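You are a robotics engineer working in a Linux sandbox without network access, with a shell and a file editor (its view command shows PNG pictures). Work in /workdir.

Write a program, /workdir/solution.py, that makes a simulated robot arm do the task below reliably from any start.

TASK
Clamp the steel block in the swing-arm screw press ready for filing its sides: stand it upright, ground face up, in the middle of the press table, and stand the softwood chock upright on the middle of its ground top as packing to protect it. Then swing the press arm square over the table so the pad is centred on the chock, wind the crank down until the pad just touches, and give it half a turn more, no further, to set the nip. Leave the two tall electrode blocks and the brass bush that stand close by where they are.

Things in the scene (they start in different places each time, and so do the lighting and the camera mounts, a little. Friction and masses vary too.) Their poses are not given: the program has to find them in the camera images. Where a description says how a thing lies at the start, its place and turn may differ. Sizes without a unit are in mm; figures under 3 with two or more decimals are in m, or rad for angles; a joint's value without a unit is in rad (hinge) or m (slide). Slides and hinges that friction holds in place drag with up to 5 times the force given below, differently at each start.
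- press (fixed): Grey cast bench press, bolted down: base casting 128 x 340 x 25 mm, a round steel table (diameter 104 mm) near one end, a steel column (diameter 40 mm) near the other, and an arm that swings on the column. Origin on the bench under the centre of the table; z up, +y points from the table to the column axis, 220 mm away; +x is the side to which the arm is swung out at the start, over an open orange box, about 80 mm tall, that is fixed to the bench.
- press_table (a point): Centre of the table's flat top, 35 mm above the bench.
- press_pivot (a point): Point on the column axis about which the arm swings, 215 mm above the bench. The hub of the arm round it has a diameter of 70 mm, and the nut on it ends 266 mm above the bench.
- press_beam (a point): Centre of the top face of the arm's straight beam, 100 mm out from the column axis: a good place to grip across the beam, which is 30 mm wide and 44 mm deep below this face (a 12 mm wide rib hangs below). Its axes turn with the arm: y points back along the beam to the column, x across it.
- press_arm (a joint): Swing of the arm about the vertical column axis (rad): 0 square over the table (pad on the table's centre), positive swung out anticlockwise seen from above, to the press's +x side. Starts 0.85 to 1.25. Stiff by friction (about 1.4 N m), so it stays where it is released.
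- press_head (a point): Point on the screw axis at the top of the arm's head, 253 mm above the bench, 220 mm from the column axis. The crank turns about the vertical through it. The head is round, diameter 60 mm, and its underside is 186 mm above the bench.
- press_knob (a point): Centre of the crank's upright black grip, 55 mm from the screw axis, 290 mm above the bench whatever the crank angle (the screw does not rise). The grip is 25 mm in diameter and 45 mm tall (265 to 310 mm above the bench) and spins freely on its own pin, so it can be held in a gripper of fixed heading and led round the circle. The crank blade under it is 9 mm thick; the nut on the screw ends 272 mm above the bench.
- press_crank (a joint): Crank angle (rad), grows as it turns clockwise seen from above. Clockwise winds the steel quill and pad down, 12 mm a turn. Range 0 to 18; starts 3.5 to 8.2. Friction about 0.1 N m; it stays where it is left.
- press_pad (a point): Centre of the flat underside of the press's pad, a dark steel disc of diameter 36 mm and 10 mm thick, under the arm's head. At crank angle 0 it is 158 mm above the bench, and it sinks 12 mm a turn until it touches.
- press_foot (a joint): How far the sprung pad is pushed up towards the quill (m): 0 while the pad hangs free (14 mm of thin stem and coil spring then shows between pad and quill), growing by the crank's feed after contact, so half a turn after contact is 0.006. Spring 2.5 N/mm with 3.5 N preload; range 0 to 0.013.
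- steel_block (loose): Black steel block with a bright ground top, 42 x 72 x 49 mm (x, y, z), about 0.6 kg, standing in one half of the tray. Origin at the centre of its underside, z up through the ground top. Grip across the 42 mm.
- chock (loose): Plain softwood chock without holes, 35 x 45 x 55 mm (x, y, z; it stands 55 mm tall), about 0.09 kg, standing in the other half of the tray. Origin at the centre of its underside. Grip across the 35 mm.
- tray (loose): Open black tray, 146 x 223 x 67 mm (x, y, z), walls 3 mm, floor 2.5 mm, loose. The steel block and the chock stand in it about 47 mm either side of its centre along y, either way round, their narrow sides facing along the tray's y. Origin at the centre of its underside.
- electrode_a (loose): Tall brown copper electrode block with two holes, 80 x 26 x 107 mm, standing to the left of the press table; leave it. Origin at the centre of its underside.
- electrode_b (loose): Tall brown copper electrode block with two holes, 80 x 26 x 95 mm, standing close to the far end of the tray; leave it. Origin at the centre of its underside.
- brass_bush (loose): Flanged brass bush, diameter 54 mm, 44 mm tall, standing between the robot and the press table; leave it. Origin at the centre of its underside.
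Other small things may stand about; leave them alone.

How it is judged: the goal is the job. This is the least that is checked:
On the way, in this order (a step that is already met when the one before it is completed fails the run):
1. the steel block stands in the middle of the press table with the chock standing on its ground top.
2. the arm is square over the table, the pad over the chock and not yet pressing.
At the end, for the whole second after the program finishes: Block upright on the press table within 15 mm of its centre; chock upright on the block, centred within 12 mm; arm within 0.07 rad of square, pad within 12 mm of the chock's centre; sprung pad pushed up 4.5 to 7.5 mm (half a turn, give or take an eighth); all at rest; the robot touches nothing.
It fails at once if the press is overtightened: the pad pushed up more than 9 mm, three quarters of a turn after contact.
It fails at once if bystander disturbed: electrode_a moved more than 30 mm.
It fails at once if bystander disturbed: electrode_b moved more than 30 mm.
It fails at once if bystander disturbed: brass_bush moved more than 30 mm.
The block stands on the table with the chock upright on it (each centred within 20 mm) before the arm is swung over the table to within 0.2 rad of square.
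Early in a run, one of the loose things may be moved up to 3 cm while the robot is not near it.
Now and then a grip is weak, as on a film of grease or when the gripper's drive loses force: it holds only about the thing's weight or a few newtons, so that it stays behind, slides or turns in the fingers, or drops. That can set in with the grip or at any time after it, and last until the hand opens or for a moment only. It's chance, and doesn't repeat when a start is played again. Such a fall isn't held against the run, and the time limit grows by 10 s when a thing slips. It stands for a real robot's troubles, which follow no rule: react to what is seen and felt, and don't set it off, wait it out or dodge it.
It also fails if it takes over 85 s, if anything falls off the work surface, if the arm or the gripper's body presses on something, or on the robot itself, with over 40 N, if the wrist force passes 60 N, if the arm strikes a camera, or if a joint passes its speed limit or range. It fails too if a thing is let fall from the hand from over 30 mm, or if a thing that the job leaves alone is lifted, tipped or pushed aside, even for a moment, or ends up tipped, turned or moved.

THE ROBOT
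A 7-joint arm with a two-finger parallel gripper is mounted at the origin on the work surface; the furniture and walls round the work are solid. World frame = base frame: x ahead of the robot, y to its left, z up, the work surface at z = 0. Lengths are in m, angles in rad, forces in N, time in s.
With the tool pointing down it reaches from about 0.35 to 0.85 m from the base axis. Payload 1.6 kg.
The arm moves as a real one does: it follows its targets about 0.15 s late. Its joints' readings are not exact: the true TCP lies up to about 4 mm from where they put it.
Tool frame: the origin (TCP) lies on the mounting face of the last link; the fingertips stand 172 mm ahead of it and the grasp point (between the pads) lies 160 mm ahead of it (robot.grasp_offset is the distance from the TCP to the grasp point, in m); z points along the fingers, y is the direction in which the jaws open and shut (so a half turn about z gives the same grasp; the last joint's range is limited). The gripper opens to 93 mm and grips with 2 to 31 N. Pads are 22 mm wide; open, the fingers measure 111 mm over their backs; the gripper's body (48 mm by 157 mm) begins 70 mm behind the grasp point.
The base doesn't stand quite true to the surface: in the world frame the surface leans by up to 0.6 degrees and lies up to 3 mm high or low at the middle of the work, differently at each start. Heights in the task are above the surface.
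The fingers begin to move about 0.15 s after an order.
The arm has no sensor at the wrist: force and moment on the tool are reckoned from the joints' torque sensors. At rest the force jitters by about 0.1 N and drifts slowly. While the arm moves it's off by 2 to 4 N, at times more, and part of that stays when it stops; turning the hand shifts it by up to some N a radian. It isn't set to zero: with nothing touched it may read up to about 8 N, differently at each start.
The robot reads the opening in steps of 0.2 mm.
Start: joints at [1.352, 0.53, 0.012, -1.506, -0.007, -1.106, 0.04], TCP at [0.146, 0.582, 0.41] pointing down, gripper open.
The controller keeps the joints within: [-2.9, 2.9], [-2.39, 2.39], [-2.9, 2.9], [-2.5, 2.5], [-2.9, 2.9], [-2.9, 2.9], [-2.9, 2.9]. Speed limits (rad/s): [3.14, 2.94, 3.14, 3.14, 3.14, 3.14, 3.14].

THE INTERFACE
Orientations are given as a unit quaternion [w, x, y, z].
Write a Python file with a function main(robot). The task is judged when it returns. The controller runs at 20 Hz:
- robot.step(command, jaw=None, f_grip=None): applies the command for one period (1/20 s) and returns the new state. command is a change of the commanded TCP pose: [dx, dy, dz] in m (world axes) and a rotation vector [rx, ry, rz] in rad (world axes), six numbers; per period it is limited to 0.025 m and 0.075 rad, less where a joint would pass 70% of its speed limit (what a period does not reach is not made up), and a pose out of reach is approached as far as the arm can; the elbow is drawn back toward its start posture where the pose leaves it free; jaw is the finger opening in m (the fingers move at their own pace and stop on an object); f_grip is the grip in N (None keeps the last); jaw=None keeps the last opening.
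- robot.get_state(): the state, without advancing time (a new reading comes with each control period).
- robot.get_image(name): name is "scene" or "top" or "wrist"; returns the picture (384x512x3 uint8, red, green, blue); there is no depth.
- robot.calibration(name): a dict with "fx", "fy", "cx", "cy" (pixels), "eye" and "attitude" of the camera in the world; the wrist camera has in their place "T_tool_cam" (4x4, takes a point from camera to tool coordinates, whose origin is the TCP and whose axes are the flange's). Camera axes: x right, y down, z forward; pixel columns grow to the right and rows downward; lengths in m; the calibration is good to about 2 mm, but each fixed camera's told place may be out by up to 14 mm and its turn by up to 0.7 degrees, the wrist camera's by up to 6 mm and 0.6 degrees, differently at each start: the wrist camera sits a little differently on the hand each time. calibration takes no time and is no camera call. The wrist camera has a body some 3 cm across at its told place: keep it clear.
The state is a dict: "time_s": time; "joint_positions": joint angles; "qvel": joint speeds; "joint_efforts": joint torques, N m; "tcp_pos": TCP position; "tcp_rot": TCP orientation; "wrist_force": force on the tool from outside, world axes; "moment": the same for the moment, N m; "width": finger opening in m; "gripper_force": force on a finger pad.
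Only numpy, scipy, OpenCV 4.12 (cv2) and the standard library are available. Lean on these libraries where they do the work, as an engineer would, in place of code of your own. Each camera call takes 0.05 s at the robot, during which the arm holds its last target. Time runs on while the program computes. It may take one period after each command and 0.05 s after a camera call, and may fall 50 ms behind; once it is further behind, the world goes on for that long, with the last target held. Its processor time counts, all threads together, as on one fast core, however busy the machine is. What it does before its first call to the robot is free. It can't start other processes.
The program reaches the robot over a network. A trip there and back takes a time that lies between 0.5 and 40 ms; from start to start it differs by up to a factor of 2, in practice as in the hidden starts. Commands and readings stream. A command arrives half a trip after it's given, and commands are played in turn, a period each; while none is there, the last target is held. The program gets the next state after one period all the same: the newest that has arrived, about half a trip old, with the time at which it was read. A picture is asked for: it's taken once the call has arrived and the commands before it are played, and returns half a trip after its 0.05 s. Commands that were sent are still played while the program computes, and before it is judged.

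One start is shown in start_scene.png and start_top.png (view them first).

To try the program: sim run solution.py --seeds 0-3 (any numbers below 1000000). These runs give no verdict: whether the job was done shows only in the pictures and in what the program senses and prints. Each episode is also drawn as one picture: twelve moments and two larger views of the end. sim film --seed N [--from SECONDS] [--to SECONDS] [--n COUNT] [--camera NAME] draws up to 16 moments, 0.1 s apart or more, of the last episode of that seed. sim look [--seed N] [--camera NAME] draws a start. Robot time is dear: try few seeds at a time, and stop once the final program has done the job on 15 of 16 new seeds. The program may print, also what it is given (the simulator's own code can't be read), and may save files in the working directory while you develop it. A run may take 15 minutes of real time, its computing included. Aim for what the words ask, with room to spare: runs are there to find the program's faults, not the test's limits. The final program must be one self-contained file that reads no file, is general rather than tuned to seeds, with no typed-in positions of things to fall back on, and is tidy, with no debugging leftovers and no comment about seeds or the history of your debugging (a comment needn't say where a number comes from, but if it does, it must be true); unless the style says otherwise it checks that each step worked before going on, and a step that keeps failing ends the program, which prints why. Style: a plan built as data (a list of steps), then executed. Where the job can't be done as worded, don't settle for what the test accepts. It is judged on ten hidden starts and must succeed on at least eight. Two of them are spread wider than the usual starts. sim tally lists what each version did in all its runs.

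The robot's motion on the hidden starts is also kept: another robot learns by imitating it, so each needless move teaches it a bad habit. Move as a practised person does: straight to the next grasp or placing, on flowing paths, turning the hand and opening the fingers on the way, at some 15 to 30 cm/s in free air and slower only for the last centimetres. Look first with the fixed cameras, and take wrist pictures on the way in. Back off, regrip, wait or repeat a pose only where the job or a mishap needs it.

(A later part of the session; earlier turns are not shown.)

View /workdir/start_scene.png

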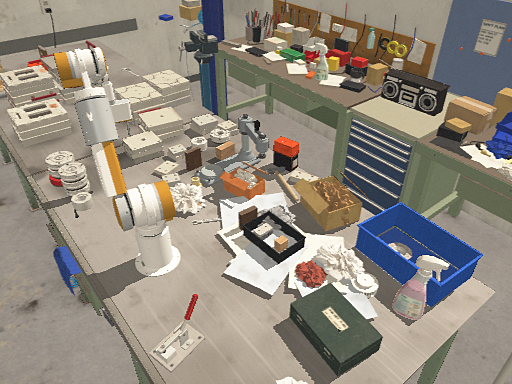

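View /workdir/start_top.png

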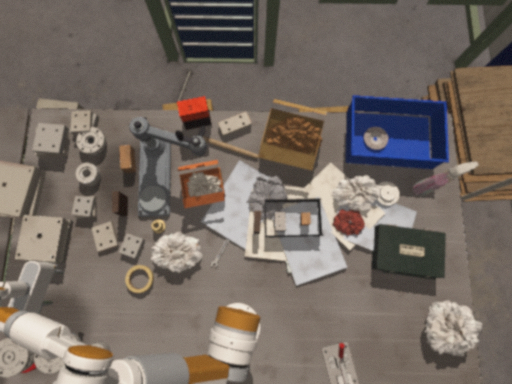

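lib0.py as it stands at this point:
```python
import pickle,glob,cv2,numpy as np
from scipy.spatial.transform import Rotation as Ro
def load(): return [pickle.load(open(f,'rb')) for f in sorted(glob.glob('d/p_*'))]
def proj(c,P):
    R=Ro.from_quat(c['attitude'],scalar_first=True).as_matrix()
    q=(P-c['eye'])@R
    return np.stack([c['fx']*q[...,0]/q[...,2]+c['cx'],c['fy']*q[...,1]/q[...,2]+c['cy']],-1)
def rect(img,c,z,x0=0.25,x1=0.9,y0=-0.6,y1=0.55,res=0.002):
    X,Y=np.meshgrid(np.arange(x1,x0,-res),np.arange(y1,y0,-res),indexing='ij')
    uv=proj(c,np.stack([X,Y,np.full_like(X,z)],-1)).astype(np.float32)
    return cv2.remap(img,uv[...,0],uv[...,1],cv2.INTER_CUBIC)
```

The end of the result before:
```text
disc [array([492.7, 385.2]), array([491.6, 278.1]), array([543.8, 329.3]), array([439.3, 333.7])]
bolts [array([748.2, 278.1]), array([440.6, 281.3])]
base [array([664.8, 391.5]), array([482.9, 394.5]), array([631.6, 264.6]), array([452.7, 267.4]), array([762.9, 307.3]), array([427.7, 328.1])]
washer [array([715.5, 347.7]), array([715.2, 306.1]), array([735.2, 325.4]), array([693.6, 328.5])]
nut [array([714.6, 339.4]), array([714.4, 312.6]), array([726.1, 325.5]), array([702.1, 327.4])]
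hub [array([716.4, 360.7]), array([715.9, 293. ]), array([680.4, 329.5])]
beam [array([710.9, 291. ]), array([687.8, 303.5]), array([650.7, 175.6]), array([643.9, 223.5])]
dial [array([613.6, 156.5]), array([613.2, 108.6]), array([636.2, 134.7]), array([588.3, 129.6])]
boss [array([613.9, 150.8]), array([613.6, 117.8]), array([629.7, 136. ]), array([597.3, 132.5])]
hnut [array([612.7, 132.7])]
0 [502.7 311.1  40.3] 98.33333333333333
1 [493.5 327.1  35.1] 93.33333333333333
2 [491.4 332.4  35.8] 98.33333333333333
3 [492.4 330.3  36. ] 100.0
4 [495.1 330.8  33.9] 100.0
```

```bash
cd /workdir; cat > solution.py <<'E'
"""Clamp the steel block in the swing-arm screw press, with the chock on top as packing."""
import copy
from dataclasses import dataclass, field

import cv2
import numpy as np
from scipy.spatial.transform import Rotation

cv2.setNumThreads(1)

MM = 1e-3
TURN = 2 * np.pi
UP = np.array([0.0, 0.0, 1.0])
FLIP = np.diag([1.0, -1.0, -1.0])       # tool axes in the upright hand frame

TRAY = np.array([146, 223, 67]) * MM
TRAY_FLOOR = 2.5 * MM
TRAY_SLOT = 47 * MM
TABLE_TOP = 35 * MM
ARM_LENGTH = 220 * MM
BEAM_TOP = 237 * MM
CRANK_LENGTH = 55 * MM
CRANK_START = (3.5, 8.2)
KNOB_TOP = 310 * MM
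PAD_AT_ZERO = 158 * MM
FEED = 12 * MM / TURN

PERIOD = 0.05
CRUISE = 0.28
ACCELERATION = 0.7
FULL_OPENING = 0.093


class StepFailed(Exception):
    """A step did not have its effect."""


def dbg(*a):
    pass

# ---------------------------------------------------------------- geometry

def rot_z(angle):
    c, s = np.cos(angle), np.sin(angle)
    return np.array([[c, -s, 0], [s, c, 0], [0, 0, 1.0]])


def rot_vec(vector):
    return cv2.Rodrigues(np.array(vector, float))[0]


def heading(angle):
    return np.array([np.cos(angle), np.sin(angle), 0.0])


def bearing(vector):
    return np.arctan2(vector[1], vector[0])


def wrap(angle, period=TURN):
    return (angle + period / 2) % period - period / 2


def flat(vector):
    return np.hypot(vector[0], vector[1])


def at_height(point, z):
    return np.array([point[0], point[1], z])


def spread(*sigmas):
    return np.diag(np.square(sigmas))


def grid(reach, step):
    """Level shifts that fill a disc."""
    n = round(reach / step)
    x, y = np.mgrid[-n:n + 1, -n:n + 1].reshape(2, -1) * step
    return np.c_[x, y, 0 * x][np.hypot(x, y) <= reach + step / 2]


def fan(reach, step):
    return np.arange(-round(reach / step), round(reach / step) + 1) * step


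# Edge models are arrays with a row per sample: point (3), tangent (3) and polarity, which is +1
# if the left side (the inside of a circle) is brighter, -1 if it is darker and 0 if either.

def line(a, b, count, polarity=0):
    """A straight edge between two points given in mm."""
    a, b = np.array(a) * MM, np.array(b) * MM
    points = a + np.outer((np.arange(count) + 0.5) / count, b - a)
    return np.c_[points, np.tile(np.r_[(b - a) / np.linalg.norm(b - a), polarity], (count, 1))]


def circle(centre, radius, count, polarity=0):
    """A level circular edge, given in mm."""
    angle = np.arange(count) * TURN / count
    c, s, zero = np.cos(angle), np.sin(angle), np.zeros(count)
    return np.c_[(centre + radius * np.c_[c, s, zero]) * MM, -s, c, zero, zero + polarity]


def moved(edges, turn, shift):
    return np.hstack([edges[:, :3] @ turn.T + shift, edges[:, 3:6] @ turn.T, edges[:, 6:]])


# ---------------------------------------------------------------- pictures

def blur(image, sigma):
    return cv2.GaussianBlur(image, (0, 0), sigma)


def gradient(image):
    return (cv2.Sobel(image, cv2.CV_32F, 1, 0, scale=1 / 8),
            cv2.Sobel(image, cv2.CV_32F, 0, 1, scale=1 / 8))


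def grey(image):
    return cv2.transform(image, np.full((1, 3), 1 / 3))


def sample(image, pixels):
    where = np.ascontiguousarray(pixels, np.float32).reshape(-1, pixels.shape[-2], 2)
    return cv2.remap(image, where, None, cv2.INTER_LINEAR).reshape(pixels.shape[:-1] + image.shape[2:])


def woodness(rgb):
    """1 for the colour of softwood, lit or shaded, falling to 0 for other colours."""
    r, g, b = np.moveaxis(rgb + 4, -1, 0)
    warmth = (r - b) / (r + b)
    hue = (g - b) / np.maximum(r - b, 1)
    return np.clip((warmth - 0.12) / 0.1, 0, 1) * np.clip((0.3 - abs(hue - 0.55)) / 0.1, 0, 1)


class View:
    """A picture with the pose of its camera, ready for matching edge models."""

    def __init__(self, image, lens, eye, axes):
        self.eye, self.axes = eye, axes
        self.focal = np.array([lens["fx"], lens["fy"]])
        self.centre = np.array([lens["cx"], lens["cy"]])
        self.clear = np.ones(image.shape[:2], np.uint8)
        self.rgb = blur(image.astype(np.float32), 0.7)
        gx, gy = gradient(cv2.log(self.rgb + 30))
        xx, yy, xy = grey(gx * gx), grey(gy * gy), grey(gx * gy)
        energy = xx + yy + 0.015 ** 2
        size = cv2.sqrt(energy)
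        # Edge direction, without sign (as a double angle) and with it, whatever the contrast.
        self.directions = blur(cv2.merge([(xx - yy) / energy, 2 * xy / energy,
                                          grey(gx) / size, grey(gy) / size]), 1.0)

    def in_frame(self, turn, shift):
        """The same picture, described in the frame with the given pose."""
        other = copy.copy(self)
        other.eye, other.axes = (self.eye - shift) @ turn, turn.T @ self.axes
        return other

    def project(self, points):
        q = (points - self.eye) @ self.axes
        return q[..., :2] / np.maximum(q[..., 2:], 0.01) * self.focal + self.centre

    def hide(self, corners):
        """Rule out the part of the picture that a convex body covers."""
        hull = cv2.convexHull(np.round(self.project(corners)).astype(np.int32))
        cv2.fillConvexPoly(self.clear, hull, 0)
        cv2.fillConvexPoly(self.directions, hull, 0)

    def normals(self, edges):
        pixels = self.project(edges[:, :3])
        along = self.project(edges[:, :3] + MM * edges[:, 3:6]) - pixels
        along /= np.linalg.norm(along, axis=1, keepdims=True) + 1e-9
        return pixels, along[:, ::-1] * [1, -1]

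    def shifted(self, points, shifts):
        """The pixels of the points under each of many small shifts."""
        pixels = self.project(points)
        rate = np.float32([(self.project(points + 0.01 * e) - pixels).ravel() / 0.01 for e in np.eye(3)])
        return (np.float32(pixels.ravel()) + np.float32(shifts) @ rate).reshape(len(shifts), -1, 2)

    def match(self, edges, shifts=np.zeros((1, 3))):
        """How well the edges show (at best 1) under each shift."""
        nx, ny = self.normals(edges)[1].T
        sign = edges[:, 6]
        either = sign == 0
        weights = np.c_[either * (nx * nx - ny * ny), either * 2 * nx * ny, sign * nx, sign * ny]
        seen = sample(self.directions, self.shifted(edges[:, :3], shifts))
        return seen.reshape(len(shifts), -1) @ np.float32(weights.ravel()) / len(edges)

    def find_edges(self, edges, reach):
        """For each sample, the distance along its normal to the edge in the picture."""
        pixels, normals = self.normals(edges)
        steps = np.arange(-reach - 1, reach + 1.1, 0.5)
        rays = pixels[:, None] + steps[:, None] * normals[:, None]
        colour = sample(self.rgb, rays)
        slope = (colour[:, 2:] - colour[:, :-2]) / (colour.mean((1, 2))[:, None, None] + 30)
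        sign = edges[:, 6:]
        size = np.where(sign == 0, np.sqrt((slope ** 2).mean(2)), sign * slope.mean(2))
        left, mid, right, steps = size[:, :-2], size[:, 1:-1], size[:, 2:], steps[2:-2]
        merit = (mid >= left) * (mid > right) * mid / (abs(mid) + 0.04) * np.exp(-0.5 * (steps / reach) ** 2)
        best = np.arange(len(edges)), merit.argmax(1)
        fine = 0.25 * (left - right)[best] / np.minimum((left + right - 2 * mid)[best], -1e-6)
        visible = sample(self.clear, rays).all(1)
        found = visible & (merit[best] > 0) & (mid[best] > 0.015)
        return pixels, normals, steps[best[1]] + np.clip(fine, -0.5, 0.5), found, visible


@dataclass
class Fit:
    values: np.ndarray
    cov: np.ndarray
    support: float      # share of the edges in view that lie where the model puts them
    in_view: float      # share of the edges that are in view


def refine(view, model, start, mean, cov, reaches=(4, 3, 2), noise=2.0):
    """Robustly fit the parameters of an edge model to a picture, under a Gaussian prior."""
    values, prior = np.array(start, float), np.linalg.inv(cov)
    for reach in reaches:
        pixels, normals, error, found, visible = view.find_edges(model(values), reach)
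        rate = np.stack([((view.project(model(values + 1e-4 * e)[:, :3]) - pixels) * normals).sum(1) / 1e-4
                         for e in np.eye(len(values))], 1)
        step = np.zeros(len(values))
        for _ in range(4):
            weight = found / (1 + ((error - rate @ step) / (0.3 * reach)) ** 2) / noise ** 2
            information = prior + (rate.T * weight) @ rate
            step = np.linalg.solve(information, (rate.T * weight) @ error + prior @ (mean - values))
        values += step
    agree = found & (abs(error - rate @ step) < 1.0)
    dbg('fit', view, model(values), agree, visible)
    return Fit(values, np.linalg.inv(information), agree.sum() / max(visible.sum(), 1), visible.mean())


def search(score, turns, shifts):
    """The best (score, turn, shift), where score(turn, shifts) rates all shifts at once."""
    table = np.array([score(turn, shifts) for turn in turns])
    i, j = np.unravel_index(table.argmax(), table.shape)
    return table[i, j], turns[i], shifts[j]


# ---------------------------------------------------------------- the overhead picture

CELL = 4 * MM


def plan_view(view, z):
    """The picture resampled on a level grid over the robot's reach, and the grid's points."""
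    x, y = np.meshgrid(np.arange(0.15, 0.85, CELL), np.arange(-0.7, 0.7, CELL))
    points = np.dstack([x, y, np.full_like(x, z)])
    return sample(view.rgb, view.project(points)), points


def stencil(radius):
    n = int(radius / CELL)
    return np.float32(np.mgrid[-n:n + 1, -n:n + 1][::-1] * CELL)


def spot_tray(view):
    """The tray's pose, from the dark rectangle of its walls."""
    rgb, points = plan_view(view, 0.058)
    darkness = cv2.morphologyEx(np.log(rgb.max(2) + 30), cv2.MORPH_BLACKHAT, np.ones((7, 7)))
    darkness = np.minimum(darkness, 0.6)
    x, y = stencil(0.16)
    found = []
    for yaw in np.radians(np.arange(0, 180, 5)):
        u, v = x * np.cos(yaw) + y * np.sin(yaw), y * np.cos(yaw) - x * np.sin(yaw)
        off_wall = np.float32(np.maximum(abs(u) - TRAY[0] / 2, abs(v) - TRAY[1] / 2) + 2 * MM)
        thin, wide = (np.exp(-0.5 * (off_wall / width) ** 2) for width in (4 * MM, 12 * MM))
        score = cv2.filter2D(darkness, -1, thin / thin.sum() - wide / wide.sum(), borderType=cv2.BORDER_CONSTANT)
        _, best, _, (i, j) = cv2.minMaxLoc(score)
        found.append((best, points[j, i, 0], points[j, i, 1], 0.0, yaw))
    score, *pose = max(found)
    if score < 0.06:
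        raise StepFailed("the tray is not to be seen")
    return np.array(pose)


def spot_discs(view):
    """The centres of the likeliest bright discs of the size of the press table."""
    rgb, points = plan_view(view, TABLE_TOP)
    gx, gy = gradient(np.log(grey(rgb) + 30))
    size = np.sqrt(gx * gx + gy * gy + 0.03 ** 2)
    x, y = stencil(0.07)
    r = np.hypot(x, y) + 1e-6
    ring = np.exp(-0.5 * ((r - 51 * MM) / (3 * MM)) ** 2)
    score = -cv2.filter2D(gx / size, -1, ring * x / r) - cv2.filter2D(gy / size, -1, ring * y / r)
    peaks = np.argwhere(score == cv2.dilate(score, np.ones((11, 11))))
    return [points[tuple(peak)] for peak in sorted(peaks, key=lambda peak: -score[tuple(peak)])[:4]]


# ---------------------------------------------------------------- the press

class Press:
    """The press as believed: origin (3), yaw, lean about x and y, arm angle and crank angle."""

    YAW, ARM, CRANK = 3, 6, 7
    TABLE = circle((0, 0, 35), 52, 48, +1)
    BASE = np.vstack([line((64, -50, 20), (64, 260, 20), 24), line((-64, 260, 20), (-64, -50, 20), 24),
                      line((-45, -63, 20), (45, -63, 20), 8)])
    HUB = np.vstack([circle((0, 0, 255), 21, 24, +1), circle((0, 0, 245), 34, 24)])
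    BEAM = np.vstack([line((14.5, -185, 234), (14.5, -40, 234), 20), line((-14.5, -40, 234), (-14.5, -185, 234), 20)])
    HEAD = np.vstack([circle((0, -220, 255), 24, 24, +1), circle((0, -220, 265), 16.5, 20, -1)])
    KNOB = circle((55, 0, 308), 12.5, 20, -1)

    def __init__(self, values, cov):
        self.values, self.cov = values, cov

    @staticmethod
    def frames(v):
        """Poses (turn, shift) of the base, of the arm at the column and of the crank at the screw."""
        base = rot_vec((v[4], v[5], 0)) @ rot_z(v[3])
        arm, column = base @ rot_z(v[6]), v[:3] + ARM_LENGTH * base[:, 1]
        return (base, v[:3]), (arm, column), (arm @ rot_z(-v[7]), column - ARM_LENGTH * arm[:, 1])

    def point(self, part, x, y, z):
        turn, shift = self.frames(self.values)[("base", "arm", "crank").index(part)]
        return turn @ (x, y, z) + shift

    def model(self, base=(), arm=(), crank=()):
        parts = [np.vstack(edges) if edges else np.zeros((0, 7)) for edges in (base, arm, crank)]
        return lambda v: np.vstack([moved(edges, *frame) for edges, frame in zip(parts, self.frames(v))])

    def changed(self, index, amount):
        values = self.values.copy()
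        values[index] += amount
        return values

    @property
    def table(self):
        return self.point("base", 0, 0, TABLE_TOP)

    @property
    def head(self):
        return self.point("crank", 0, 0, BEAM_TOP)

    @property
    def hand_yaw(self):
        """The hand's heading when it is square to the press, with the camera towards the column."""
        return wrap(self.values[self.YAW] + TURN / 4)

    @classmethod
    def spot(cls, view):
        """Find the press in the overhead picture."""
        press = cls(np.zeros(8), spread(0.015, 0.015, 0.004, 0.03, 0.005, 0.005, 0.04, 1.0))
        body = np.vstack([cls.BASE, moved(circle((0, 220, 260), 14, 12, -1), np.eye(3), 0), moved(cls.HUB[24:], np.eye(3), (0, ARM_LENGTH, 0))])
        found = []
        for disc in spot_discs(view):
            origin = at_height(disc, 0)
            score, yaw, _ = search(lambda a, s: view.match(moved(body, rot_z(a), origin), s),
                                   fan(np.pi, 0.035), grid(3 * MM, 3 * MM))
            found.append((score, *origin, yaw))
        score, *press.values[:4] = max(found)
        dbg('spot', np.sort([f[0] for f in found]))
        if score < 0.15:
            raise StepFailed("the press is not to be seen")
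        arm = press.model(arm=[cls.BEAM, circle((0, -220, 245), 30, 20)])
        _, press.values[cls.ARM], _ = search(lambda a, s: view.match(arm(press.changed(cls.ARM, a)), s),
                                             1.05 + fan(0.45, 0.015), grid(3 * MM, 3 * MM))
        return press

    def look_at_table(self, view, reach):
        model = self.model(base=[self.TABLE])
        _, _, shift = search(lambda _, s: view.match(model(self.values), s), [0], grid(reach, 1.5 * MM))
        return self.update(view, self.model(base=[self.TABLE]), self.changed(slice(0, 3), shift))

    def update(self, view, model, start):
        cov = self.cov + spread(0.003, 0.003, 0.002, 0.004, 0.002, 0.002, 0.002, 0.01)
        fit = refine(view, model, start, self.values, cov)
        dbg('press', fit.values, fit.support, fit.in_view)
        if fit.support < 0.4 or fit.in_view < 0.25:
            return False
        self.values, self.cov = fit.values, fit.cov
        return True

    def look_at_arm(self, view, reach):
        arm = self.model(arm=[self.HUB, self.BEAM, self.HEAD])
        _, swing, shift = search(lambda a, s: view.match(arm(self.changed(self.ARM, a)), s),
                                 fan(reach / ARM_LENGTH, 0.007), grid(reach, 1.5 * MM))
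        start = self.changed(self.ARM, swing)
        start[:3] += shift
        return self.update(view, arm, start)

    def look_at_crank(self, view):
        angles = np.mean(CRANK_START) + fan(np.pi, 0.03)
        turn, shift = self.frames(self.changed(self.CRANK, -self.values[self.CRANK]))[2]
        body = np.vstack([grid(9 * MM, 3 * MM) + (CRANK_LENGTH, 0, z) for z in (0.285, 0.305)])
        rgb = sample(view.rgb, view.project(np.array([body @ (turn @ rot_z(-a)).T + shift for a in angles])))
        black = ((rgb.max(2) < 35) & (rgb.max(2) > 0)).mean(1)
        dbg('crank', black.max(), angles[black.argmax()])
        if black.max() < 0.4:
            return False
        start = self.values.copy()
        start[self.CRANK] = self.values[self.CRANK] = angles[black > 0.9 * black.max()].mean()
        return self.update(view, self.model(arm=[self.HEAD], crank=[self.KNOB]), start)


# ---------------------------------------------------------------- the loose things

@dataclass
class Thing:
    """A box standing upright. Its pose is the centre of its top and the heading of its long side."""
    name: str
    length: float
    width: float
    height: float
    grip: float
    wooden: bool
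    pose: np.ndarray = None
    seen: bool = False
    in_hand: np.ndarray = None      # centre of the top in the hand frame, and pitch about the jaw axis

    def edges(self):
        a, b = self.length / 2 / MM, self.width / 2 / MM
        edges = [line((-a, -b, 0), (a, -b, 0), 14), line((a, -b, 0), (a, b, 0), 10),
                 line((a, b, 0), (-a, b, 0), 14), line((-a, b, 0), (-a, -b, 0), 10)]
        if not self.wooden:
            edges += [circle((x, 0, 0), 2.2, 8, -1) for x in (-17, 17)]
        return np.vstack(edges)

    def corners(self, margin):
        signs = np.array([(x, y, z) for x in (-1, 1) for y in (-1, 1) for z in (-1, 1)])
        return signs * (np.array([self.length, self.width, self.height]) / 2 + margin) - UP * self.height / 2

    def locate(self, view, guess, reach, turn_reach):
        edges = self.edges()
        score, turn, shift = search(lambda a, s: view.match(moved(edges, rot_z(guess[3] + a), guess[:3]), s),
                                    fan(turn_reach, 0.05), grid(reach, 1.5 * MM))
        start = guess + np.r_[shift, turn]
        fit = refine(view, lambda v: moved(edges, rot_z(v[3]), v[:3]), start, start, spread(0.01, 0.01, 0.003, 0.1))
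        dbg('thing', self.name, score, fit.values, fit.values - guess, fit.support, fit.in_view)
        return fit

    def look(self, view, reach, turn_reach):
        fit = self.locate(view, self.pose, reach, turn_reach)
        if fit.support > 0.5:
            self.pose, self.seen = fit.values, True
        return fit.support > 0.5

    def look_in_hand(self, view):
        edges = self.edges()
        model = lambda v: moved(edges, rot_vec((0, v[3], 0)), v[:3])
        x, _, z = np.meshgrid(fan(0.02, 1 * MM), 0, np.arange(-0.024, 0.005, 0.002))
        shifts = np.c_[x.ravel(), 0 * x.ravel(), z.ravel()]
        score, pitch, shift = search(lambda a, s: view.match(model(self.in_hand + (0, 0, 0, a)), s), fan(0.1, 0.1), shifts)
        start = self.in_hand + np.r_[shift, pitch]
        fit = refine(view, model, start, self.in_hand, spread(0.01, 0.001, 0.005, 0.05))
        dbg('inhand', self.name, score, fit.values, fit.values - self.in_hand, fit.support, fit.in_view)
        return fit


def look_at_tray(view, tray, reach):
    """Refine the tray's pose from its rim: the side of each wall that faces away from the camera."""
    eye = (view.eye - tray[:3]) @ rot_z(tray[3])
    walls = []
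    for k in range(4):
        turn = rot_z(k * TURN / 4)
        out, along = TRAY[k % 2] / 2 / MM, TRAY[1 - k % 2] / 2 / MM - 6
        inside = (eye @ turn)[0] < out * MM
        out -= 0 if inside else 3
        walls.append(moved(line((out, -along, 66), (out, along, 66), 16, -1 if inside else 1), turn, 0))
    rim = np.vstack(walls)
    model = lambda v: moved(rim, rot_z(v[3]), v[:3])
    score, turn, shift = search(lambda a, s: view.match(model(tray + (0, 0, 0, a)), s), fan(0.1, 0.025), grid(reach, 2.5 * MM))
    start = tray + np.r_[shift, turn]
    fit = refine(view, model, start, start, spread(0.01, 0.01, 0.002, 0.05))
    dbg('tray', score, fit.values, fit.values - tray, fit.support, fit.in_view)
    return fit


# ---------------------------------------------------------------- the robot

def finger_edges():
    """The outline of the fully open fingers in the tool frame."""
    edges = []
    for side, pad in ((-1, 45.85), (1, 46.55)):
        for a, b in (((8.3, pad, 166.6), (-8.3, pad, 166.6)), ((-10.3, pad, 163.6), (-10.3, pad, 130.6)),
                     ((9, 55.1, 115), (9, 52.35, 165))):
            edges.append(line(np.multiply(a, (1, side, 1)), np.multiply(b, (1, side, 1)), 14, -side))
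    return np.vstack(edges)


def rounded(start, waypoints):
    """A dense path through (point, rounding) waypoints, with each corner cut by a parabola."""
    points = [start] + [point for point, _ in waypoints]
    path = [start]
    u = np.linspace(0, 1, 24)[:, None]
    for (corner, rounding), after, (_, next_rounding) in zip(waypoints, points[2:], waypoints[1:]):
        back, ahead = path[-1] - corner, after - corner
        a = corner + back * min(1, rounding / (np.linalg.norm(back) + 1e-9))
        b = corner + ahead * min(rounding / (rounding + next_rounding + 1e-9), rounding / (np.linalg.norm(ahead) + 1e-9))
        path.extend((1 - u) ** 2 * a + 2 * u * (1 - u) * corner + u ** 2 * b)
    return np.array(path + [points[-1]])


class Course:
    """A path resampled by length, with the speed that its bends and its end allow."""

    def __init__(self, path, speed, arrival):
        lengths = np.r_[0, np.cumsum(np.linalg.norm(np.diff(path, axis=0), axis=1) + 1e-9)]
        self.length = lengths[-1]
        self.marks, step = np.linspace(0, self.length, int(self.length / 0.004) + 3, retstep=True)
        self.points = np.stack([np.interp(self.marks, lengths, column) for column in path.T], 1)
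        bend = np.linalg.norm(np.gradient(np.gradient(self.points, step, axis=0), step, axis=0), axis=1)
        limit = np.minimum(speed, np.sqrt(1.3 * ACCELERATION / (bend + 1e-6)))
        limit = np.minimum(limit, arrival + 3.5 * (self.length - self.marks))
        braking = limit ** 2 + 2 * ACCELERATION * self.marks
        self.limit = np.sqrt(np.minimum.accumulate(braking[::-1])[::-1] - 2 * ACCELERATION * self.marks)

    def point(self, mark):
        return np.array([np.interp(mark, self.marks, column) for column in self.points.T])

    def speed(self, mark):
        return np.interp(mark, self.marks, self.limit)


class Hand:
    """The robot as a hand that points down. Its pose is the grasp point and the heading of the camera side."""

    def __init__(self, robot):
        self.robot = robot
        self.state = robot.get_state()
        self.lens = robot.calibration("wrist")
        self.mount = np.zeros(6)        # correction to the told place and turn of the camera
        self.finger_pictures = []
        self.tcp = np.array(self.state["tcp_pos"])
        self.attitude = Rotation.from_quat(self.state["tcp_rot"], scalar_first=True)
        self.target = self.pose
        self.jaw, self.grip = FULL_OPENING, None

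    @property
    def pose(self):
        axes = Rotation.from_quat(self.state["tcp_rot"], scalar_first=True).as_matrix()
        return np.r_[self.state["tcp_pos"] + self.robot.grasp_offset * axes[:, 2], bearing(axes[:, 0])]

    @property
    def force(self):
        return np.array(self.state["wrist_force"])

    @property
    def width(self):
        return self.state["width"]

    def step(self, target=None):
        if target is not None:
            self.target = np.array(target)
        tcp = self.target[:3] + self.robot.grasp_offset * UP
        attitude = Rotation.from_matrix(rot_z(self.target[3]) @ FLIP)
        command = np.r_[tcp - self.tcp, (attitude * self.attitude.inv()).as_rotvec()]
        self.tcp, self.attitude = tcp, attitude
        self.state = self.robot.step(command, jaw=self.jaw, f_grip=self.grip)

    def travel(self, path, yaw, aim=None, cues=(), watch=None, speed=CRUISE, arrival=0.02, turning=(0, 0)):
        """Follow a path from rest to rest."""
        course = Course(path, speed, arrival)
        first_yaw, planned = self.target[3], np.r_[path[-1], yaw]
        cues = sorted(((mark if mark >= 0 else course.length + mark, action) for mark, action in cues), key=lambda cue: cue[0])
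        turn_from, turn_span = turning[0], max(course.length - sum(turning), 0.01)
        mark = pace = 0.0
        eased, correction = np.zeros(4), np.zeros(4)
        while True:
            wanted = aim() - planned if aim else np.zeros(4)
            eased += np.clip(0.45 * (wanted - eased), -np.array([.008, .008, .008, .04]), np.array([.008, .008, .008, .04]))
            correction += 0.45 * (eased - correction)
            astray = np.linalg.norm((wanted - correction) * (1, 1, 1, 0.04))
            limit = course.speed(mark + 0.5 * pace * PERIOD)
            if astray > 4 * MM:
                limit = min(limit, max(course.length - mark - 0.05, 0) / 0.3)
            pace = np.clip(limit, pace - 2 * ACCELERATION * PERIOD, pace + ACCELERATION * PERIOD)
            mark = min(mark + pace * PERIOD, course.length)
            u = np.clip((mark - turn_from) / turn_span, 0, 1)
            self.step(np.r_[course.point(mark), first_yaw + (yaw - first_yaw) * u * u * (3 - 2 * u)] + correction)
            if watch and watch(course.length - mark):
                return False
            if cues and mark >= cues[0][0]:
                cues.pop(0)[1]()
            elif mark >= course.length and astray < 0.5 * MM:
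                return True

    def settle(self):
        for _ in range(3):
            self.step()

    def close(self, opening, grip):
        """Shut the fingers; true if they stop on something of the given width."""
        self.jaw, self.grip = 0.0, grip
        widths = []
        while len(widths) < 6 or (abs(widths[-1] - widths[-2]) > 0.3 * MM and len(widths) < 40):
            self.step()
            widths.append(self.width)
        dbg('close', len(widths), self.width, self.state['gripper_force'])
        return abs(self.width - opening) < 4 * MM

    def release(self, opening):
        held = self.width
        self.jaw = opening
        for _ in range(20):
            self.step()
            if self.width > min(held + 8 * MM, opening - 2 * MM):
                break

    def camera(self, mount):
        told = np.array(self.lens["T_tool_cam"])
        return told[:3, 3] + mount[:3], told[:3, :3] @ rot_vec(mount[3:])

    def calibrate(self, image):
        """Find how the camera sits on the hand from where the open fingers show in the pictures so far."""
        self.finger_pictures.append(np.float32(image))
        eye, axes = self.camera(np.zeros(6))
        view = View(np.mean(self.finger_pictures, 0), self.lens, eye, axes)
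        fingers = finger_edges()

        def model(mount):
            true_eye, true_axes = self.camera(mount)
            turn = axes @ true_axes.T
            return moved(fingers, turn, eye - turn @ true_eye)

        shifts = np.vstack([grid(8 * MM, 1 * MM) + z * UP for z in fan(7.5 * MM, 1.5 * MM)])
        start = np.r_[-shifts[view.match(fingers, shifts).argmax()], 0, 0, 0]
        fit = refine(view, model, start, np.zeros(6), spread(*[0.003] * 3, *[0.004] * 3))
        dbg('mount', fit.values * 1e3, fit.support)
        if fit.support > 0.5:
            self.mount = fit.values

    def look(self, holding=None):
        """Take a wrist picture; returns it in the world frame and in the hand frame."""
        before = self.state
        image = self.robot.get_image("wrist")
        self.state = after = self.robot.get_state()
        if len(self.finger_pictures) < 3 and self.width > FULL_OPENING - MM:
            self.calibrate(image)
        share = 1 - 0.05 / max(after["time_s"] - before["time_s"], 0.04)
        first, last = (Rotation.from_quat(s["tcp_rot"], scalar_first=True) for s in (before, after))
        tool = rot_vec(share * (last * first.inv()).as_rotvec()) @ first.as_matrix()
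        tcp = before["tcp_pos"] + share * (after["tcp_pos"] - before["tcp_pos"])
        eye, axes = self.camera(self.mount)
        view = View(image, self.lens, tcp + tool @ eye, tool @ axes)
        local = view.in_frame(tool @ FLIP, tcp + self.robot.grasp_offset * tool[:, 2])
        dbg('look', view, local, before, after, self.mount)
        for side in (-1, 1):
            inner = self.width / 2 - MM
            local.hide(np.array([(x, side * (inner + y), z) for x in (-0.012, 0.012)
                                 for y, z in ((0, -0.009), (0.009, -0.009), (0, 0.058), (0.012, 0.058))]))
        local.hide(np.array([(x, y, 0.056) for x in (-0.03, 0.012) for y in (-0.09, 0.09)]))
        return view, local


# ---------------------------------------------------------------- the job

class Job:
    GRASP_HEIGHT = 36 * MM
    CARRY_HEIGHT = 165 * MM

    def __init__(self, robot):
        self.robot = robot
        self.hand = Hand(robot)
        self.block = Thing("block", 72 * MM, 42 * MM, 49 * MM, 31, wooden=False)
        self.chock = Thing("chock", 45 * MM, 35 * MM, 55 * MM, 25, wooden=True)
        self.press = self.tray = None

    def survey(self):
        lens = self.robot.calibration("top")
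        view = View(self.robot.get_image("top"), lens, np.array(lens["eye"]),
                    Rotation.from_quat(lens["attitude"], scalar_first=True).as_matrix())
        self.hand.look()
        self.press = Press.spot(view)
        self.tray = spot_tray(view)
        self.tray[3] = wrap(self.tray[3], np.pi)
        wood = [woodness(sample(view.rgb, view.project(self.slot(self.chock, side)[:3] + grid(0.025, 0.003)))).mean() for side in (1, -1)]
        self.side = 1 if wood[0] > wood[1] else -1
        self.chock.pose, self.block.pose = self.slot(self.chock, self.side), self.slot(self.block, -self.side)
        dbg('survey', self.press.values, self.tray, wood)

    def slot(self, thing, side):
        return self.tray + np.r_[side * TRAY_SLOT * rot_z(self.tray[3])[:, 1] + (TRAY_FLOOR + thing.height) * UP, 0]

    def gate(self, z):
        """The waypoint on the robot's side of the swung-out head."""
        return at_height(self.press.head - 0.19 * heading(self.press.hand_yaw), z)

    def grasp_pose(self, thing):
        return thing.pose + np.r_[(self.GRASP_HEIGHT - TRAY_FLOOR - thing.height) * UP, 0]

    def pick(self, thing):
        hand, press = self.hand, self.press
        here, goal = hand.target[:3], self.grasp_pose(thing)

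        def look_at_press():
            before = press.table
            press.look_at_table(hand.look()[0], 0.04)
            drift = np.r_[(press.table - before)[:2], 0, 0]
            self.tray += drift
            self.block.pose += drift
            self.chock.pose += drift

        def look_far():
            view = hand.look()[0]
            hand.jaw = thing.width + 28 * MM
            fit = look_at_tray(view, self.tray, 0.04)
            if fit.support > 0.3:
                self.tray = fit.values
            if not thing.seen:
                thing.pose = self.slot(thing, self.side if thing.wooden else -self.side)
            hand.step()
            thing.look(view, 0.03, 0.25)

        def look_near():
            thing.look(hand.look()[0], 0.008, 0.1)

        over = (goal[:3] + 0.21 * UP, 0.13)
        if thing is self.block:
            lookout = at_height(press.table - 0.08 * heading(press.hand_yaw), 0.34)
            waypoints = [(lookout, 0.2), (self.gate(0.33), 0.15), over]
            cues = [(np.linalg.norm(lookout - here) - 0.02, look_at_press)]
        else:
            waypoints = [(at_height(here, 0.19), 0.07), (self.gate(0.21), 0.15), over]
            cues = [(0.06, lambda: self.block.look(hand.look()[0], 0.01, 0.1))]
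        cues += [(-0.19, look_far), (-0.085, look_near)]
        hand.travel(rounded(here, waypoints + [(goal[:3], 0)]), goal[3], lambda: self.grasp_pose(thing), cues, turning=(0.06, 0.2))
        if not hand.close(thing.width, thing.grip):
            raise StepFailed("no grip")
        thing.in_hand = np.array([0, 0, TRAY_FLOOR + thing.height - self.GRASP_HEIGHT, 0])

    def place(self, thing):
        hand, press = self.hand, self.press

        def goal():
            seat = press.table if thing is self.block else self.block.pose[:3]
            return np.r_[seat + (thing.height + 2 * MM) * UP - rot_z(press.hand_yaw) @ thing.in_hand[:3], press.hand_yaw]

        def look_in_hand():
            thing.look_in_hand(hand.look()[1])

        def look_at_seat():
            view, local = hand.look()
            thing.look_in_hand(local)
            local.hide(thing.corners(2 * MM) + thing.in_hand[:3])
            if thing is self.block:
                press.look_at_table(view, 0.01)
            else:
                self.block.locate(view, self.block.pose, 0.01, 0.05)

        here, end = hand.target[:3], goal()
        waypoints = [(at_height(here, self.CARRY_HEIGHT), 0.05), (self.gate(self.CARRY_HEIGHT), 0.15),
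                     (at_height(end, max(self.CARRY_HEIGHT, end[2] + 0.06)), 0.05), (end[:3], 0)]
        hand.travel(rounded(here, waypoints), end[3], goal, [(0.06, look_in_hand), (-0.075, look_at_seat)], turning=(0.09, 0.1))
        free = hand.force[2]
        for i in range(25):
            hand.step(hand.target - (0, 0, 0.5 * MM, 0))
            if hand.force[2] - free > 5:
                break
        dbg('touch', i, hand.pose - goal())
        hand.step(np.r_[hand.target[:2], hand.pose[2], hand.target[3]])
        thing.pose = hand.target + np.r_[rot_z(hand.target[3]) @ thing.in_hand[:3], 0]
        hand.release(thing.width + 28 * MM)

    def swing(self):
        hand, press = self.hand, self.press
        radius = 0.115

        def grasp():
            return np.r_[press.point("arm", 0, -radius, BEAM_TOP - 12 * MM), press.hand_yaw + press.values[Press.ARM]]

        def look():
            view = hand.look()[0]
            press.look_at_arm(view, 0.012)

        here, end = hand.target[:3], grasp()
        waypoints = [(at_height(here, 0.38), 0.12), (at_height(end, 0.38), 0.08), (end[:3], 0)]
        hand.travel(rounded(here, waypoints), end[3], grasp, [(0.06, lambda: self.chock.look(hand.look()[0], 0.01, 0.1)),
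                    (-0.2, look), (-0.15, look), (-0.09, look)], turning=(0.06, 0.1))
        if not hand.close(30 * MM, 31):
            raise StepFailed("no grip on beam")
        column, angle = press.point("arm", 0, 0, hand.target[2] - press.values[2]), press.values[Press.ARM]
        start = hand.target.copy()
        zero = hand.force
        n = 50
        for u in np.linspace(0, 1, n):
            a = -angle * u * u * (3 - 2 * u)
            hand.step(np.r_[column + rot_z(a) @ (start[:3] - column), start[3] + a])
            dbg('swing', a, (hand.force - zero) @ rot_z(hand.pose[3]), hand.width, (hand.pose - hand.target)[:3] @ rot_z(hand.pose[3]))
            if np.linalg.norm(hand.force - zero) > 50:
                raise StepFailed("stiff")
        for _ in range(6):
            hand.step()
            dbg('swing', a, (hand.force - zero) @ rot_z(hand.pose[3]), hand.width, (hand.pose - hand.target)[:3] @ rot_z(hand.pose[3]))
        press.values[Press.ARM] = 0
        hand.look()
        hand.release(0.065)

    def wind(self):
        hand, press = self.hand, self.press
        here = hand.target[:3]
        top = at_height(press.head, 0.42)
        hand.travel(rounded(here, [(at_height(here, 0.42), 0.07), (top, 0)]), press.hand_yaw)
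        hand.settle()
        view = hand.look()[0]
        press.look_at_arm(view, 0.012)
        press.look_at_crank(view)

        def grasp():
            return np.r_[press.point("crank", CRANK_LENGTH, 0, 0.295), press.hand_yaw]
        here, end = hand.target[:3], grasp()
        hand.travel(rounded(here, [(at_height(end, 0.4), 0.05), (end[:3], 0)]), end[3], grasp, [(-0.06, lambda: press.look_at_crank(hand.look()[0]))])
        if not hand.close(25 * MM, 15):
            raise StepFailed("no grip on knob")
        zero = hand.force
        final = (PAD_AT_ZERO - TABLE_TOP - self.block.height - self.chock.height) / FEED + TURN / 2
        path = []
        for c in np.linspace(press.values[Press.CRANK], final, 200):
            press.values[Press.CRANK] = c
            path.append(grasp()[:3])
        hand.travel(np.array(path), hand.target[3], speed=0.12, watch=lambda r: dbg('wind', final - r / CRANK_LENGTH, (hand.force - zero) @ rot_z(hand.pose[3]), hand.width))
        hand.settle()
        hand.release(0.06)
        hand.travel(np.array([hand.target[:3], hand.target[:3] + 0.08 * UP]), hand.target[3])
        hand.settle()
        hand.look()


def main(robot):
    job = Job(robot)
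    plan = [(job.survey,), (job.pick, job.block), (job.place, job.block), (job.pick, job.chock), (job.place, job.chock), (job.swing,), (job.wind,)]
    try:
        for action, *arguments in plan:
            dbg('step', action.__name__)
            action(*arguments)
    except StepFailed as failure:
        print("stopped:", failure)
    return job
E
cat > wrap_tail.py <<'E'

# ======== recording wrapper (development only)
import pickle as _pk, time as _t, traceback as _tb
np.set_printoptions(precision=4, suppress=True, linewidth=220)
_LOG=[]; _REC={'steps':[],'pics':[],'cal':{}}; _RB=[None]
def dbg(*a):
    t=_RB[0].r.get_state()['time_s'] if _RB[0] else 0
    if a[0]=='fit': _LOG.append((t,'fit',len(_REC['pics'])-1,a[1].project(a[2][:,:3]),a[3],a[4]))
    elif a[0]=='look': _LOG.append((t,'look',len(_REC['pics'])-1,a[1].eye,a[1].axes,a[2].eye,a[2].axes,a[3],a[4],a[5].copy()))
    else: _LOG.append((t,)+tuple(x.copy() if isinstance(x,np.ndarray) else x for x in a))
class _R:
    def __init__(s,r): s.r=r; s.grasp_offset=r.grasp_offset
    def get_state(s): return s.r.get_state()
    def calibration(s,n): _REC['cal'][n]=c=s.r.calibration(n); return c
    def get_image(s,n):
        im=s.r.get_image(n); _REC['pics'].append((n,im,s.r.get_state())); return im
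    def step(s,c,jaw=None,f_grip=None):
        st=s.r.step(c,jaw=jaw,f_grip=f_grip); _REC['steps'].append((np.array(c),jaw,f_grip,st)); return st
_main=main
def main(robot):
    _RB[0]=r=_R(robot); _REC['s0']=robot.get_state()
    job=None
    try: job=_main(r)
    except Exception: print(_tb.format_exc())
    _REC['end']=robot.get_state()['time_s']
    for n in ('top','scene'): r.calibration(n); r.get_image(n)
    if 'EXTRA' in globals() and job: 
        try: EXTRA(job)
        except Exception: print(_tb.format_exc())
    _REC['log']=_LOG
    f='d/r_%d.pkl'%(_t.time_ns()//1000000%10**8); _pk.dump(_REC,open(f,'wb')); print('FILE',f,'end',round(_REC['end'],1))
E
cat > run.sh <<'E'
#!/bin/bash
cd /workdir; cat ${SRC:-solution.py} wrap_tail.py $EXTRA > dev.py; sim run dev.py --seeds $1 | tee last.txt
python3 - <<'P'
import re,os
for s,body in re.findall(r'seed (\d+): (.*?)(?=\nseed \d+: |\Z)',open('last.txt').read(),re.S):
    m=re.search(r'FILE (\S+)',body)
    if m:
        k=0
        while os.path.exists(f'd/s{s}_{k}.pkl'): k+=1
        os.rename(m.group(1),f'd/s{s}_{k}.pkl')
P
E
chmod +x run.sh
cat > show.py <<'E'
import pickle,glob,sys,cv2,numpy as np
np.set_printoptions(precision=4,suppress=True,linewidth=220)
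def rec(s):
    f=f'd/s{s}.pkl' if '_' in str(s) else sorted(glob.glob(f'd/s{s}_*.pkl'),key=lambda f:int(f.split('_')[-1][:-4]))[-1]
    return pickle.load(open(f,'rb'))
def sheet(I,cols=4,name='a.png'):
    I=list(I)
    while len(I)%cols: I.append(I[0]*0)
    cv2.imwrite(name,np.vstack([np.hstack(I[i:i+cols]) for i in range(0,len(I),cols)])[...,::-1])
def draw(im,uv,ag,vis):
    for p,a,v in zip(uv,ag,vis):
        if np.abs(p).max()<2000: cv2.circle(im,tuple((p*16).astype(int)),18,(0,255,0) if a else (255,0,0) if v else (0,80,255),-1,cv2.LINE_AA,4)
def pics(R):
    I=[p[1].copy() for p in R['pics']]
    for l in R['log']:
        if l[1]=='fit': draw(I[l[2]],*l[3:])
    for k,im in enumerate(I): cv2.putText(im,'%d t=%.1f'%(k,R['pics'][k][2]['time_s']),(5,18),0,.6,(255,255,0),2)
    return I
if __name__=='__main__':
    R=rec(sys.argv[1]); skip=sys.argv[2].split(',') if len(sys.argv)>2 else []
    for l in R['log']:
        if l[1]=='look':
            if 'look' not in skip: print('%.2f look #%d'%(l[0],l[2]))
        elif l[1]!='fit' and l[1] not in skip: print('%.2f'%l[0],*[round(float(x),4) if isinstance(x,(float,np.floating)) else x for x in l[1:]])
    t=np.array([s[3]['time_s'] for s in R['steps']]); d=np.diff(t)
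    print('gaps',[(round(float(a),1),round(float(b),2)) for a,b in zip(t[:-1],d) if b>.125])
    sheet(pics(R))
E
python3 - <<'E'
from lib0 import *
import solution as S,time
np.set_printoptions(precision=3,suppress=True,linewidth=200)
S.dbg=lambda *a: print(*a[1:],end=' ') if a[0] in('spot','mount') else None
out=[]
for d in load():
    c=d['ctop']; v=S.View(d['top'],c,c['eye'],Ro.from_quat(c['attitude'],scalar_first=True).as_matrix())
    t=time.time(); p=S.Press.spot(v); print(p.values[[0,1,3,6]],'%.2f'%(time.time()-t),end=' ')
    class RB:
        grasp_offset=.16
        def get_state(s): return d['s']
        def calibration(s,n): return d['c'+n]
    h=S.Hand(RB()); t=time.time(); h.calibrate(d['wrist']); print('%.3f'%(time.time()-t))
    im=cv2.resize(d['top'],None,fx=3,fy=3,interpolation=cv2.INTER_CUBIC)
    for q in v.project(p.model([p.TABLE,p.BASE],[p.HUB,p.BEAM,p.HEAD])(p.values)[:,:3]): cv2.circle(im,tuple(((q+.5)*3).astype(int)),1,(255,0,0),-1)
    out.append(im[300:720,350:680])
from show import sheet; sheet(out[:18],6)
E
```

View /workdir/a.png

```text
[0.229 0.238 0.256 0.598] [ 0.51   0.336 -1.575  1.095] 0.39 [ 2.507 -2.476  0.659  0.761  1.859  3.794] 0.8095238095238095 0.040
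[0.198 0.232 0.256 0.499] [ 0.47   0.336 -1.4    1.23 ] 0.39 [ 1.999  3.086 -3.161  0.45   0.302 -1.234] 0.5952380952380952 0.031
[0.194 0.251 0.324 0.551] [ 0.454  0.316 -1.47   1.14 ] 0.39 [-0.859 -0.807  1.429  0.106  1.707  2.655] 0.8571428571428571 0.027
[0.152 0.283 0.343 0.601] [ 0.47   0.344 -1.68   1.125] 0.39 [-1.576 -0.798 -5.03  -0.706  1.178  2.238] 0.8214285714285714 0.035
[0.195 0.267 0.336 0.542] [ 0.478  0.34  -1.645  1.2  ] 0.32 [ 3.763 -1.116 -2.467  0.424 -0.67  -0.452] 0.8690476190476191 0.022
[0.227 0.267 0.392 0.602] [ 0.49   0.352 -1.575  0.99 ] 0.28 [-4.452 -1.748 -3.696 -1.487 -0.537 -0.027] 0.9285714285714286 0.032
[0.211 0.22  0.365 0.617] [ 0.494  0.332 -1.4    1.17 ] 0.27 [-0.425 -2.306  2.805  0.617  1.121  2.996] 0.7976190476190477 0.024
[0.2   0.24  0.365 0.591] [ 0.482  0.364 -1.61   0.945] 0.30 [-0.425  0.934  0.478  0.584  1.194  2.036] 0.8928571428571429 0.033
[0.235 0.29  0.378 0.563] [ 0.466  0.328 -1.47   1.065] 0.30 [ 0.937  1.705 -0.382  0.223 -0.528 -1.172] 0.8928571428571429 0.026
[0.223 0.224 0.382 0.606] [ 0.478  0.348 -1.435  1.11 ] 0.27 [-0.384 -2.768  0.228 -0.562 -0.278  1.06 ] 0.9642857142857143 0.021
[0.158 0.223 0.234 0.515] [ 0.49   0.336 -1.645  1.11 ] 0.40 [ 2.861  2.89  -3.573  0.064  2.482  1.874] 0.7857142857142857 0.040
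[0.144 0.213 0.401 0.567] [ 0.438  0.34  -1.68   1.2  ] 0.53 [ 3.96  -1.916 -3.881  0.382 -1.838 -1.594] 0.7738095238095238 0.052
[0.193 0.227 0.341 0.572] [ 0.466  0.372 -1.61   0.915] 0.48 [-2.365 -0.067  2.203 -0.117  1.658  2.323] 0.9523809523809523 0.056
[0.157 0.218 0.249 0.578] [ 0.462  0.348 -1.575  1.065] 0.48 [-0.269 -3.207  1.14  -0.462 -1.272  0.209] 0.9166666666666666 0.048
[0.134 0.271 0.426 0.587] [ 0.474  0.368 -1.4    1.155] 0.43 [ 1.976 -1.862 -0.168  0.451  0.97   2.031] 0.7976190476190477 0.028
[0.181 0.248 0.372 0.53 ] [ 0.482  0.356 -1.645  0.975] 0.51 [-1.529  4.656  2.251  0.695  2.452  1.331] 0.8333333333333334 0.048
[0.231 0.238 0.33  0.503] [ 0.47   0.328 -1.575  1.125] 0.54 [2.533 0.566 1.43  0.786 0.102 0.214] 0.9404761904761905 0.058
[0.184 0.257 0.325 0.601] [ 0.478  0.332 -1.575  0.975] 0.53 [-3.858  0.696  1.963 -0.576 -1.084 -1.663] 0.7976190476190477 0.057
[0.204 0.223 0.356 0.584] [ 0.462  0.36  -1.68   1.155] 0.53 [ 2.816 -1.203  2.449  0.693 -0.015  0.412] 0.9523809523809523 0.058
[0.153 0.236 0.246 0.533] [ 0.478  0.38  -1.645  1.2  ] 0.55 [ 1.054  2.653 -1.529 -0.413  0.429 -0.738] 0.9047619047619048 0.036
[0.23  0.235 0.281 0.531] [ 0.458  0.324 -1.505  1.08 ] 0.55 [-0.83  -0.807  1.167  0.494  1.139  2.262] 0.7619047619047619 0.053
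[0.185 0.231 0.293 0.491] [ 0.506  0.364 -1.645  1.08 ] 0.55 [-2.279 -0.576 -0.163 -0.884 -0.435 -0.087] 0.7857142857142857 0.048
```

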